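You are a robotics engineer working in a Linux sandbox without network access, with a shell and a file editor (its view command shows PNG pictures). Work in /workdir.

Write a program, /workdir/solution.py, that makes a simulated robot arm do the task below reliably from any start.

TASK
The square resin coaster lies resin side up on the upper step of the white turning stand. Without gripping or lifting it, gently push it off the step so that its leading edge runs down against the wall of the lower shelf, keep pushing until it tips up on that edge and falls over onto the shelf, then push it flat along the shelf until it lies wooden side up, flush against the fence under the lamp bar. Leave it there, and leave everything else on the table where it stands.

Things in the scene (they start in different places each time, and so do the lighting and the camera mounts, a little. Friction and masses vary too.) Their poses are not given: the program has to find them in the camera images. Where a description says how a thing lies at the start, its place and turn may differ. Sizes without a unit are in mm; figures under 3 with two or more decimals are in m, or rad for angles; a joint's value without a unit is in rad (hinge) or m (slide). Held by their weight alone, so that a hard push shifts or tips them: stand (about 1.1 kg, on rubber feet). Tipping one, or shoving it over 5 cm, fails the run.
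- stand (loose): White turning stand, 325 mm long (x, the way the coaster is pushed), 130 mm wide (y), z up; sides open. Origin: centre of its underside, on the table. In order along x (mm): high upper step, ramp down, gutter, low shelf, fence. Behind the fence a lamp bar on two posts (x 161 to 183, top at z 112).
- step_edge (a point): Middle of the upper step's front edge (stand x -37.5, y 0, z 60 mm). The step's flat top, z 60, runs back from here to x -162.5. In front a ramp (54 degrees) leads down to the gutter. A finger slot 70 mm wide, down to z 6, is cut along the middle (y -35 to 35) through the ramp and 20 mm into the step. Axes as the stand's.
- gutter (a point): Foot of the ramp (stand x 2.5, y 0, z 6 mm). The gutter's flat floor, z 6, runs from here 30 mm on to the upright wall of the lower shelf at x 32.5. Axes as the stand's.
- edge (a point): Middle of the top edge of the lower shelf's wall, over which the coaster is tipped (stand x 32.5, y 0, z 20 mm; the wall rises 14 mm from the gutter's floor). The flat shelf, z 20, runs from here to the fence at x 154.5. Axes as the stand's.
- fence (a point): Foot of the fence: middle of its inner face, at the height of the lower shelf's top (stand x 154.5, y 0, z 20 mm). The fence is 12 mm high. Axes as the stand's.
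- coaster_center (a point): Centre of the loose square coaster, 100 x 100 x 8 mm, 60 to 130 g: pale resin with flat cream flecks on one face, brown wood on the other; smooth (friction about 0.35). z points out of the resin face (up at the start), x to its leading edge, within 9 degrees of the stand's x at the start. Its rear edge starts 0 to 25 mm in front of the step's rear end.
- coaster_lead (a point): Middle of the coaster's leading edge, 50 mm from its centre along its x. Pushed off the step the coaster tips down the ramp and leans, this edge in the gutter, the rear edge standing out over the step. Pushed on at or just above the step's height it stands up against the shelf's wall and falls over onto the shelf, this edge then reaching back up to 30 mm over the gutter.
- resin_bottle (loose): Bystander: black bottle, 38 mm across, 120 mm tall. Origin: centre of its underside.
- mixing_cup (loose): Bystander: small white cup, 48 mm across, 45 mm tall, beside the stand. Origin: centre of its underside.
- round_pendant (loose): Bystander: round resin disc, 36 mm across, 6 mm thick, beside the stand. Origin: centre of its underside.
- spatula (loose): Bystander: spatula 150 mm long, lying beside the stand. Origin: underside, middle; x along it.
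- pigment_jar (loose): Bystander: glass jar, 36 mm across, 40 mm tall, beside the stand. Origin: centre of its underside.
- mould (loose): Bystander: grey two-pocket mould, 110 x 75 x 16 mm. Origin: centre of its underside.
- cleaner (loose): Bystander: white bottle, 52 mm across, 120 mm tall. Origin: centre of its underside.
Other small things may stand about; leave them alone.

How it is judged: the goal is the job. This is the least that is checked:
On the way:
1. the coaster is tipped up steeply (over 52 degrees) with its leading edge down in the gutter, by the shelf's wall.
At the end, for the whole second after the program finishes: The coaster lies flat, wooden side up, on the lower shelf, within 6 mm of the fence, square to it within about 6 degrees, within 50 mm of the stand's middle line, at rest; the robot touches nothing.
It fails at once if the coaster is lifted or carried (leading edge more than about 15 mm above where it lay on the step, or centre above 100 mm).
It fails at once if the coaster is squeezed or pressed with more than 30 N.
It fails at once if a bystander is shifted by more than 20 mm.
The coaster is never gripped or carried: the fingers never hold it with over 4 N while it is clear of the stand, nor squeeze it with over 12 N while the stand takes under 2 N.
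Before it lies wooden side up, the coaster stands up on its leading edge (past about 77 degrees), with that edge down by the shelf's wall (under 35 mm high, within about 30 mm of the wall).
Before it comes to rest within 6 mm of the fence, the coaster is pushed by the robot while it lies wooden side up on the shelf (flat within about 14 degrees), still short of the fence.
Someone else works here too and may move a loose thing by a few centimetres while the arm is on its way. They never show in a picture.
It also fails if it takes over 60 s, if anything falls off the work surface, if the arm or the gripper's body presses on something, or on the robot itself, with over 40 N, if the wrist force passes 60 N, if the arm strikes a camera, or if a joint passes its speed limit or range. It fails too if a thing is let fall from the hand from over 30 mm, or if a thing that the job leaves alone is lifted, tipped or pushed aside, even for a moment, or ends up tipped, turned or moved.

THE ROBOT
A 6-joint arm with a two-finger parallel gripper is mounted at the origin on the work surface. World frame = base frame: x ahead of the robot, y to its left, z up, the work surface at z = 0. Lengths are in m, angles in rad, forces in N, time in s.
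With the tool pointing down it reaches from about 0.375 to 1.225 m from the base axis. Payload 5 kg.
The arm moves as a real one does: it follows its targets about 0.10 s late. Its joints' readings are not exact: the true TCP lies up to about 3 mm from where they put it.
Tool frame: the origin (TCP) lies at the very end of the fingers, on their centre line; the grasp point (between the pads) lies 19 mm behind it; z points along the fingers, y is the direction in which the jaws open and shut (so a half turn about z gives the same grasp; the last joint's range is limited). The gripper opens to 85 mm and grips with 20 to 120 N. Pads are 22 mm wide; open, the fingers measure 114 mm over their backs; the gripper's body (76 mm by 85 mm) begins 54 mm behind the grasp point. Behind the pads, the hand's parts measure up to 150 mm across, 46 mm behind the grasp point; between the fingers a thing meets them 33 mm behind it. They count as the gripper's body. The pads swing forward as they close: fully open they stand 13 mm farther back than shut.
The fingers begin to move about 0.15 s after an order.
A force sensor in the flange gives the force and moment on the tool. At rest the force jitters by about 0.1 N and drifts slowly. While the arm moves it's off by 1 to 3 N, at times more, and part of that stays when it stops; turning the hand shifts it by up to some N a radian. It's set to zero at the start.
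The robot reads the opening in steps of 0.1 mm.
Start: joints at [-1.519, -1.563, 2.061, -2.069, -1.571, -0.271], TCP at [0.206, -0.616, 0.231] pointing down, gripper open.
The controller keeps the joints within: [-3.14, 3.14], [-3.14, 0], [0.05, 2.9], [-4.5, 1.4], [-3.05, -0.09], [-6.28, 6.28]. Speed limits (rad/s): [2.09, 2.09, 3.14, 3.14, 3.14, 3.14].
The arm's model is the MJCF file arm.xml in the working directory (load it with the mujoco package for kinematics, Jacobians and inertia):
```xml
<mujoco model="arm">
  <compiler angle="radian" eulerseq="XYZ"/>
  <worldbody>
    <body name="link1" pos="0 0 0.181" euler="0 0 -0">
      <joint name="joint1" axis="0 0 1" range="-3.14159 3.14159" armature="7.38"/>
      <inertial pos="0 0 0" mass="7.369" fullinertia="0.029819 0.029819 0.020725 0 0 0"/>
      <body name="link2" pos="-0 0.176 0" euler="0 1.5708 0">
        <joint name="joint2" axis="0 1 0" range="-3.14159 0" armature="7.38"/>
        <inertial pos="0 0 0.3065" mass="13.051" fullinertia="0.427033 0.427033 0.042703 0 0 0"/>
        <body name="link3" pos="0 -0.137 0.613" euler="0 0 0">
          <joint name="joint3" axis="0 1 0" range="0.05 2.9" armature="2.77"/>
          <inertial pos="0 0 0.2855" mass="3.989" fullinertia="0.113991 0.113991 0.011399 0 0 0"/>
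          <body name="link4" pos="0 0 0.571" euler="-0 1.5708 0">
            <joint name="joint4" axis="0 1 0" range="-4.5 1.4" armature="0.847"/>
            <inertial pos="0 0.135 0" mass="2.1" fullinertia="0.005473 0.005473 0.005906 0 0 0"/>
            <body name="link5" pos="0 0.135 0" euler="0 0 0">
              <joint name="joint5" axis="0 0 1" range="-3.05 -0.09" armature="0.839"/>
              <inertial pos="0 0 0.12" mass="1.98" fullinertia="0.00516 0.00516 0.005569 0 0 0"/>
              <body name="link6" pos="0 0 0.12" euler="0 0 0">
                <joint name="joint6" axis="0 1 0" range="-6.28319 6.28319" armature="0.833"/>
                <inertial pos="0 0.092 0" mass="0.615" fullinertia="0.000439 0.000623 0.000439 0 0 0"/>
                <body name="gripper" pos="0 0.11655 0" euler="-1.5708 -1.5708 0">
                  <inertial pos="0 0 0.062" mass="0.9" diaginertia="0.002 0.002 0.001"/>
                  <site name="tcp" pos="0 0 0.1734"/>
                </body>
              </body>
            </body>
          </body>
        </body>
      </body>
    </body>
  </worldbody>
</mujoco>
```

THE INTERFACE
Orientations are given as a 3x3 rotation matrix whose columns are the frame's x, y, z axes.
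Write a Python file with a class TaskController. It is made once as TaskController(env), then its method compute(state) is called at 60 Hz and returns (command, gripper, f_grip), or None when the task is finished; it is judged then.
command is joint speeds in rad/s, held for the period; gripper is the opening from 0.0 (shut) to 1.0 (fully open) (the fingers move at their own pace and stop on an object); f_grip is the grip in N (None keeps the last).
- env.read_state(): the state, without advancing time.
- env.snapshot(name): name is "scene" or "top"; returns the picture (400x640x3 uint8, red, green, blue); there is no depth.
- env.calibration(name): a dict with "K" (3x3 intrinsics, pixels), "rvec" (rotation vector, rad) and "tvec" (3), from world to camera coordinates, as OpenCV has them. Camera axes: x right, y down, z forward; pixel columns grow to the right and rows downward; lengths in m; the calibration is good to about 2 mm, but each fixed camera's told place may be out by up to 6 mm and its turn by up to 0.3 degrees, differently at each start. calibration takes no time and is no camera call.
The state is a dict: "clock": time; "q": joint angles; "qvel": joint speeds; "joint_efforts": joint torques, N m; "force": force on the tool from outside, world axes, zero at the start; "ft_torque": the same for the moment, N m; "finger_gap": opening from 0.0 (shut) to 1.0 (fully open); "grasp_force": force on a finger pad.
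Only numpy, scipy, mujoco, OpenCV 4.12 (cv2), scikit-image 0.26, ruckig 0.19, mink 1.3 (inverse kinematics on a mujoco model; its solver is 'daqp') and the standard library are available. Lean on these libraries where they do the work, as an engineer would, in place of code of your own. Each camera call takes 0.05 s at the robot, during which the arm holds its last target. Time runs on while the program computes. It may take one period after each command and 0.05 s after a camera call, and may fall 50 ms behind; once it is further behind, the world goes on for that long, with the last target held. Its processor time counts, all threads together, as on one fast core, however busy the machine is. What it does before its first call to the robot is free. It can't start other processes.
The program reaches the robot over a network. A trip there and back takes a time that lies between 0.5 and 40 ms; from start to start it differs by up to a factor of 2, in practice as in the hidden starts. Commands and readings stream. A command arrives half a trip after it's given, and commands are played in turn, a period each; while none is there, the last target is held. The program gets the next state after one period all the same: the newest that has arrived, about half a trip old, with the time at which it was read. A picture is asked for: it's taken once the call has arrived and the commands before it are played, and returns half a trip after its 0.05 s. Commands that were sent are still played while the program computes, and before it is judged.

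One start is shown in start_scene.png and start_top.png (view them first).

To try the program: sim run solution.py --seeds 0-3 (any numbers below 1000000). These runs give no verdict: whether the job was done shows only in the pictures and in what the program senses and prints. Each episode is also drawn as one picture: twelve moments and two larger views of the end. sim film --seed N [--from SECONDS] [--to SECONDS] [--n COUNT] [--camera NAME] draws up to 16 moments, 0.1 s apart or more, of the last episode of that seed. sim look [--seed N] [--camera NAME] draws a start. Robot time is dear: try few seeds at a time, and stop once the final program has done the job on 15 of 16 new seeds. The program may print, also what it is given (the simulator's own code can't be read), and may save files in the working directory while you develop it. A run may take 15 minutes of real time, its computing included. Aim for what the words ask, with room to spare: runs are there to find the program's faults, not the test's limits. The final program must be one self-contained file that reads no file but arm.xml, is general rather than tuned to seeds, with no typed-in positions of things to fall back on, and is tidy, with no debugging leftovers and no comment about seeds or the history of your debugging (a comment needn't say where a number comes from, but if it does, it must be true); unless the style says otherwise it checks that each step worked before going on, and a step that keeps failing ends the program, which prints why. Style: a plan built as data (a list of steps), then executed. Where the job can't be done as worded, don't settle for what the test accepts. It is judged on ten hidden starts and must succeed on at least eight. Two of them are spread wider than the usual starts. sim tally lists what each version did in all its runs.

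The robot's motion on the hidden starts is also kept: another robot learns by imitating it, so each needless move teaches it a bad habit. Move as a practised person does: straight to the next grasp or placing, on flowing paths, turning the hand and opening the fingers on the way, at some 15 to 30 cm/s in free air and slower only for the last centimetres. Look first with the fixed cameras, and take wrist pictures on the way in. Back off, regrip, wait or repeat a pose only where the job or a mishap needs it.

View /workdir/start_scene.png

View /workdir/start_top.png

```bash
cd /workdir; ls -la; cat arm.xml; sim --help; sim run --help; sim film --help; sim look --help; nproc
```

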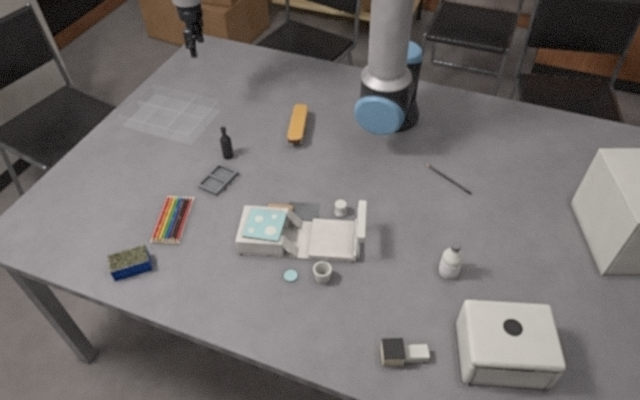

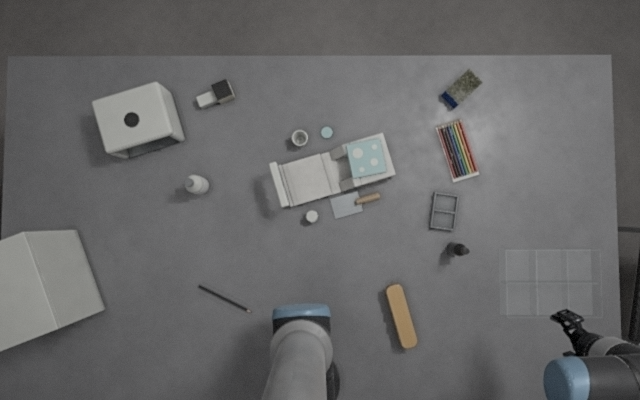

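```text
total 620
drwxr-xr-x  3 agent agent   4096 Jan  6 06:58 .
drwxr-xr-x 23 root  root    4096 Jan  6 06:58 ..
-rw-r--r--  1 agent agent   1916 Jan  1  1970 arm.xml
drwxr-xr-x  2 agent agent   4096 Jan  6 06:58 pics
-rw-r--r--  1 agent agent 331680 Jan  1  1970 start_scene.png
-rw-r--r--  1 agent agent 284606 Jan  1  1970 start_top.png
<mujoco model="arm">
  <compiler angle="radian" eulerseq="XYZ"/>
  <worldbody>
    <body name="link1" pos="0 0 0.181" euler="0 0 -0">
      <joint name="joint1" axis="0 0 1" range="-3.14159 3.14159" armature="7.38"/>
      <inertial pos="0 0 0" mass="7.369" fullinertia="0.029819 0.029819 0.020725 0 0 0"/>
      <body name="link2" pos="-0 0.176 0" euler="0 1.5708 0">
        <joint name="joint2" axis="0 1 0" range="-3.14159 0" armature="7.38"/>
        <inertial pos="0 0 0.3065" mass="13.051" fullinertia="0.427033 0.427033 0.042703 0 0 0"/>
        <body name="link3" pos="0 -0.137 0.613" euler="0 0 0">
          <joint name="joint3" axis="0 1 0" range="0.05 2.9" armature="2.77"/>
          <inertial pos="0 0 0.2855" mass="3.989" fullinertia="0.113991 0.113991 0.011399 0 0 0"/>
          <body name="link4" pos="0 0 0.571" euler="-0 1.5708 0">
            <joint name="joint4" axis="0 1 0" range="-4.5 1.4" armature="0.847"/>
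            <inertial pos="0 0.135 0" mass="2.1" fullinertia="0.005473 0.005473 0.005906 0 0 0"/>
            <body name="link5" pos="0 0.135 0" euler="0 0 0">
              <joint name="joint5" axis="0 0 1" range="-3.05 -0.09" armature="0.839"/>
              <inertial pos="0 0 0.12" mass="1.98" fullinertia="0.00516 0.00516 0.005569 0 0 0"/>
              <body name="link6" pos="0 0 0.12" euler="0 0 0">
                <joint name="joint6" axis="0 1 0" range="-6.28319 6.28319" armature="0.833"/>
                <inertial pos="0 0.092 0" mass="0.615" fullinertia="0.000439 0.000623 0.000439 0 0 0"/>
                <body name="gripper" pos="0 0.11655 0" euler="-1.5708 -1.5708 0">
                  <inertial pos="0 0 0.062" mass="0.9" diaginertia="0.002 0.002 0.001"/>
                  <site name="tcp" pos="0 0 0.1734"/>
                </body>
              </body>
            </body>
          </body>
        </body>
      </body>
    </body>
  </worldbody>
</mujoco>usage: sim [-h] {run,look,film,tally} ...

positional arguments:
  {run,look,film,tally}

options:
  -h, --help            show this help message and exit
usage: sim run [-h] [--seeds SEEDS] [--film] program

positional arguments:
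  program

options:
  -h, --help     show this help message and exit
  --seeds SEEDS
  --film
usage: sim film [-h] [--seed SEED] [--from START] [--to STOP] [--n N]
                [--camera CAMERA]

options:
  -h, --help       show this help message and exit
  --seed SEED
  --from START
  --to STOP
  --n N
  --camera CAMERA
usage: sim look [-h] [--seed SEED] [--camera CAMERA]

options:
  -h, --help       show this help message and exit
  --seed SEED
  --camera CAMERA
4
```

```bash
cd /workdir; for s in 0 1 2 3; do sim look --seed $s; done; sim look --seed 0 --camera top;  sim look --seed 0 --camera foo; ls -la pics; sim tally
```

```text
picture: /workdir/pics/look_1.png
picture: /workdir/pics/look_2.png
picture: /workdir/pics/look_3.png
picture: /workdir/pics/look_4.png
picture: /workdir/pics/look_5.png
total 1600
drwxr-xr-x 2 agent agent   4096 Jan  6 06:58 .
drwxr-xr-x 3 agent agent   4096 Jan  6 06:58 ..
-rw-r--r-- 1 agent agent 330516 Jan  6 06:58 look_1.png
-rw-r--r-- 1 agent agent 329006 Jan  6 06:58 look_2.png
-rw-r--r-- 1 agent agent 330310 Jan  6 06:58 look_3.png
-rw-r--r-- 1 agent agent 328391 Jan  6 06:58 look_4.png
-rw-r--r-- 1 agent agent 299086 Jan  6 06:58 look_5.png
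no runs yet
refused: cameras: scene, top
```

```bash
cd /workdir; mkdir -p data; cat > grab.py <<'E'
import numpy as np, pickle, glob, time
class TaskController:
    def __init__(s, env):
        d={}
        for n in ("scene","top"):
            d[n]=[env.snapshot(n) for _ in range(2)]; d[n+'_cal']=env.calibration(n)
        d['state']=env.read_state()
        k=len(glob.glob('/workdir/data/g*.pkl'))
        pickle.dump(d,open('/workdir/data/g%02d.pkl'%k,'wb'))
        print(k,d['top_cal'],d['scene_cal'],d['state'])
    def compute(s,st): return None
E
for s in 0 1 2 3 4 5 6 7; do sim run grab.py --seeds $s; done; ls data pics
```

```text
seed 0: ran (1.54 s)
  peaks (forces smoothed over 0.04 s; joint_speed as a share of its limit): {'wrist_N': 0.03, 'joint_speed': 0.0}
  printed:
    0 {'K': array([[395.52113885,   0.        , 319.2615128 ],
           [  0.        , 395.52113885, 202.21469932],
           [  0.        ,   0.        ,   1.        ]]), 'rvec': array([ 2.17286728, -2.18871149,  0.09177612]), 'tvec': array([-0.05782533,  0.56425688,  1.16259603])} {'K': array([[512.82886605,   0.        , 324.60997499],
           [  0.        , 512.82886605, 206.27619532],
           [  0.        ,   0.        ,   1.        ]]), 'rvec': array([ 1.46327622,  2.18465131, -0.79848357]), 'tvec': array([ 0.24606943, -0.32931438,  1.82257714])} {'clock': 0.2417, 'q': array([-1.51899995, -1.56329945,  2.0611995 , -2.06879836, -1.57079939,
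           -0.27100324]), 'qvel': array([ 5.36525775e-04,  3.64756845e-03, -3.11486780e-04, -1.54892539e-03,
            9.19548107e-05, -1.34646924e-03]), 'joint_efforts': array([-3.57027413e-02, -4.21567406e+01, -4.15364826e+01, -4.12607941e+00,
            5.54601069e-03, -1.08601401e-02]), 'force': array([ 0.00703664, -0.02589924,  0.06236554]), 'ft_torque': array([ 0.0003496 ,  0.00725372, -0.00294535]), 'grasp_force': 0.0, 'finger_gap': 0.9999063231850116}
1 run
seed 1: ran (1.54 s)
  peaks (forces smoothed over 0.04 s; joint_speed as a share of its limit): {'wrist_N': 0.03, 'joint_speed': 0.0}
  printed:
    1 {'K': array([[395.52113885,   0.        , 319.2615128 ],
           [  0.        , 395.52113885, 202.21469932],
           [  0.        ,   0.        ,   1.        ]]), 'rvec': array([ 2.15168289, -2.19567841,  0.09768434]), 'tvec': array([-0.03596534,  0.56047243,  1.17981082])} {'K': array([[512.82886605,   0.        , 324.60997499],
           [  0.        , 512.82886605, 206.27619532],
           [  0.        ,   0.        ,   1.        ]]), 'rvec': array([ 1.4887573 ,  2.15285534, -0.79629035]), 'tvec': array([ 0.22575288, -0.34257162,  1.79702716])} {'clock': 0.2417, 'q': array([-1.5190005 , -1.56330109,  2.06120153, -2.06879977, -1.57079829,
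           -0.27100382]), 'qvel': array([ 7.74621961e-05,  8.85039394e-04, -1.72675732e-03, -2.11159867e-03,
           -1.19322974e-03, -6.98541350e-04]), 'joint_efforts': array([-5.08827305e-03, -4.22537451e+01, -4.13757136e+01, -4.11615713e+00,
           -1.93696125e-02,  2.99455592e-02]), 'force': array([0.01022506, 0.10337792, 0.14218627]), 'ft_torque': array([-0.0106018 , -0.00491854,  0.00836019]), 'grasp_force': 0.0, 'finger_gap': 0.9999063231850116}
1 run
seed 2: ran (1.53 s)
  peaks (forces smoothed over 0.04 s; joint_speed as a share of its limit): {'wrist_N': 0.03, 'joint_speed': 0.0}
  printed:
    2 {'K': array([[395.52113885,   0.        , 319.2615128 ],
           [  0.        , 395.52113885, 202.21469932],
           [  0.        ,   0.        ,   1.        ]]), 'rvec': array([ 2.20611548, -2.17172935,  0.12275458]), 'tvec': array([-0.06987568,  0.5650855 ,  1.18544439])} {'K': array([[512.82886605,   0.        , 324.60997499],
           [  0.        , 512.82886605, 206.27619532],
           [  0.        ,   0.        ,   1.        ]]), 'rvec': array([ 1.48154949,  2.1774631 , -0.82333316]), 'tvec': array([ 0.26358545, -0.34515623,  1.82431974])} {'clock': 0.2333, 'q': array([-1.51899689, -1.56329999,  2.06120039, -2.0688038 , -1.57080096,
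           -0.27099782]), 'qvel': array([ 0.00375429, -0.0021901 , -0.00233499, -0.00136007, -0.00203649,
           -0.00229916]), 'joint_efforts': array([-4.91783336e-02, -4.22750052e+01, -4.15007074e+01, -4.09340962e+00,
            4.14484922e-02,  5.08281814e-02]), 'force': array([-0.10883396,  0.01139   , -0.15275498]), 'ft_torque': array([ 0.00080823, -0.00634009, -0.00811807]), 'grasp_force': 0.0, 'finger_gap': 0.9999063231850116}
1 run
seed 3: ran (1.53 s)
  peaks (forces smoothed over 0.04 s; joint_speed as a share of its limit): {'wrist_N': 0.03, 'joint_speed': 0.0}
  printed:
    3 {'K': array([[395.52113885,   0.        , 319.2615128 ],
           [  0.        , 395.52113885, 202.21469932],
           [  0.        ,   0.        ,   1.        ]]), 'rvec': array([ 2.21323654, -2.1625754 ,  0.05171483]), 'tvec': array([-0.04826105,  0.54196017,  1.2038223 ])} {'K': array([[512.82886605,   0.        , 324.60997499],
           [  0.        , 512.82886605, 206.27619532],
           [  0.        ,   0.        ,   1.        ]]), 'rvec': array([ 1.47900281,  2.17646146, -0.81169078]), 'tvec': array([ 0.26481329, -0.34442063,  1.82189815])} {'clock': 0.2333, 'q': array([-1.51900224, -1.56329745,  2.06120109, -2.06879892, -1.57080118,
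           -0.27099863]), 'qvel': array([-0.00014027,  0.00067104, -0.00013876,  0.000425  , -0.00256343,
            0.0011664 ]), 'joint_efforts': array([-7.80233839e-02, -4.22240719e+01, -4.15051475e+01, -4.06498286e+00,
            4.76972818e-02, -1.05563653e-02]), 'force': array([ 0.06913122, -0.10919666, -0.05882474]), 'ft_torque': array([-0.01305964,  0.00064478,  0.00036935]), 'grasp_force': 0.0, 'finger_gap': 0.9999063231850116}
1 run
seed 4: ran (1.55 s)
  peaks (forces smoothed over 0.04 s; joint_speed as a share of its limit): {'wrist_N': 0.03, 'joint_speed': 0.0}
  printed:
    4 {'K': array([[395.52113885,   0.        , 319.2615128 ],
           [  0.        , 395.52113885, 202.21469932],
           [  0.        ,   0.        ,   1.        ]]), 'rvec': array([ 2.17763968, -2.15311637,  0.08613676]), 'tvec': array([-0.04840832,  0.56449102,  1.18198497])} {'K': array([[512.82886605,   0.        , 324.60997499],
           [  0.        , 512.82886605, 206.27619532],
           [  0.        ,   0.        ,   1.        ]]), 'rvec': array([ 1.48207058,  2.15227379, -0.82391337]), 'tvec': array([ 0.22159751, -0.31951179,  1.83427403])} {'clock': 0.25, 'q': array([-1.51899849, -1.56329906,  2.06120158, -2.06880327, -1.5708002 ,
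           -0.27099869]), 'qvel': array([ 0.00063526, -0.00177292, -0.00222199, -0.00128911,  0.00072196,
           -0.00177194]), 'joint_efforts': array([-1.29247987e-02, -4.21963278e+01, -4.14245349e+01, -4.10136015e+00,
           -3.11852694e-02,  2.16020102e-02]), 'force': array([0.11532895, 0.03836627, 0.04468748]), 'ft_torque': array([-6.06449962e-03, -4.39001833e-05,  8.80166116e-03]), 'grasp_force': 0.0, 'finger_gap': 0.9999063231850116}
1 run
seed 5: ran (1.55 s)
  peaks (forces smoothed over 0.04 s; joint_speed as a share of its limit): {'wrist_N': 0.03, 'joint_speed': 0.0}
  printed:
    5 {'K': array([[395.52113885,   0.        , 319.2615128 ],
           [  0.        , 395.52113885, 202.21469932],
           [  0.        ,   0.        ,   1.        ]]), 'rvec': array([ 2.173713  , -2.20772326,  0.10414   ]), 'tvec': array([-0.05014384,  0.55229577,  1.17730274])} {'K': array([[512.82886605,   0.        , 324.60997499],
           [  0.        , 512.82886605, 206.27619532],
           [  0.        ,   0.        ,   1.        ]]), 'rvec': array([ 1.44042772,  2.19496319, -0.80098227]), 'tvec': array([ 0.27438953, -0.3277162 ,  1.81271155])} {'clock': 0.25, 'q': array([-1.51900124, -1.56330046,  2.06119876, -2.06880339, -1.570799  ,
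           -0.2709981 ]), 'qvel': array([-0.00033068,  0.00324788,  0.00065512,  0.00125347,  0.00075971,
           -0.00099412]), 'joint_efforts': array([ 6.17739405e-03, -4.21710273e+01, -4.14333021e+01, -4.15118951e+00,
           -2.30133456e-02, -2.52653917e-02]), 'force': array([ 0.04859788, -0.29503289, -0.08847302]), 'ft_torque': array([-0.01397026, -0.01158685, -0.0085351 ]), 'grasp_force': 0.0, 'finger_gap': 0.9999063231850116}
1 run
seed 6: ran (1.52 s)
  peaks (forces smoothed over 0.04 s; joint_speed as a share of its limit): {'wrist_N': 0.03, 'joint_speed': 0.0}
  printed:
    6 {'K': array([[395.52113885,   0.        , 319.2615128 ],
           [  0.        , 395.52113885, 202.21469932],
           [  0.        ,   0.        ,   1.        ]]), 'rvec': array([ 2.2031257 , -2.17508488,  0.07401206]), 'tvec': array([-0.07162345,  0.5645061 ,  1.18487401])} {'K': array([[512.82886605,   0.        , 324.60997499],
           [  0.        , 512.82886605, 206.27619532],
           [  0.        ,   0.        ,   1.        ]]), 'rvec': array([ 1.48350435,  2.17304297, -0.79720511]), 'tvec': array([ 0.23711882, -0.34065987,  1.81722385])} {'clock': 0.225, 'q': array([-1.51900086, -1.56330049,  2.06119643, -2.06880142, -1.57080179,
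           -0.27099951]), 'qvel': array([-2.09917051e-03, -1.29139129e-03, -9.16059734e-04,  1.04009019e-03,
           -1.54619853e-03,  3.66805281e-05]), 'joint_efforts': array([ 5.07752158e-02, -4.21401867e+01, -4.14270300e+01, -4.08062994e+00,
            3.05052126e-03,  4.64121105e-02]), 'force': array([0.12065261, 0.13563483, 0.11879152]), 'ft_torque': array([ 0.00266368,  0.01576791, -0.00234169]), 'grasp_force': 0.0, 'finger_gap': 0.9999063231850116}
1 run
seed 7: ran (1.54 s)
  peaks (forces smoothed over 0.04 s; joint_speed as a share of its limit): {'wrist_N': 0.03, 'joint_speed': 0.0}
  printed:
    7 {'K': array([[395.52113885,   0.        , 319.2615128 ],
           [  0.        , 395.52113885, 202.21469932],
           [  0.        ,   0.        ,   1.        ]]), 'rvec': array([ 2.19708396, -2.1339168 ,  0.08561962]), 'tvec': array([-0.05398124,  0.55677876,  1.16346531])} {'K': array([[512.82886605,   0.        , 324.60997499],
           [  0.        , 512.82886605, 206.27619532],
           [  0.        ,   0.        ,   1.        ]]), 'rvec': array([ 1.49740883,  2.16203114, -0.82113892]), 'tvec': array([ 0.25485004, -0.33756656,  1.78755974])} {'clock': 0.2417, 'q': array([-1.51899879, -1.56329797,  2.06120119, -2.06879972, -1.57079711,
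           -0.27100146]), 'qvel': array([ 0.00104623, -0.00154594, -0.00105439,  0.00171648, -0.0005788 ,
            0.00105256]), 'joint_efforts': array([ 4.05197310e-02, -4.22315040e+01, -4.14477656e+01, -4.17326452e+00,
            4.95572683e-02,  3.29609073e-02]), 'force': array([ 0.19748666, -0.21222276,  0.03215435]), 'ft_torque': array([0.00209014, 0.00132559, 0.00845061]), 'grasp_force': 0.0, 'finger_gap': 0.9999063231850116}
1 run
data:
g00.pkl
g01.pkl
g02.pkl
g03.pkl
g04.pkl
g05.pkl
g06.pkl
g07.pkl

pics:
look_1.png
look_2.png
look_3.png
look_4.png
look_5.png
```

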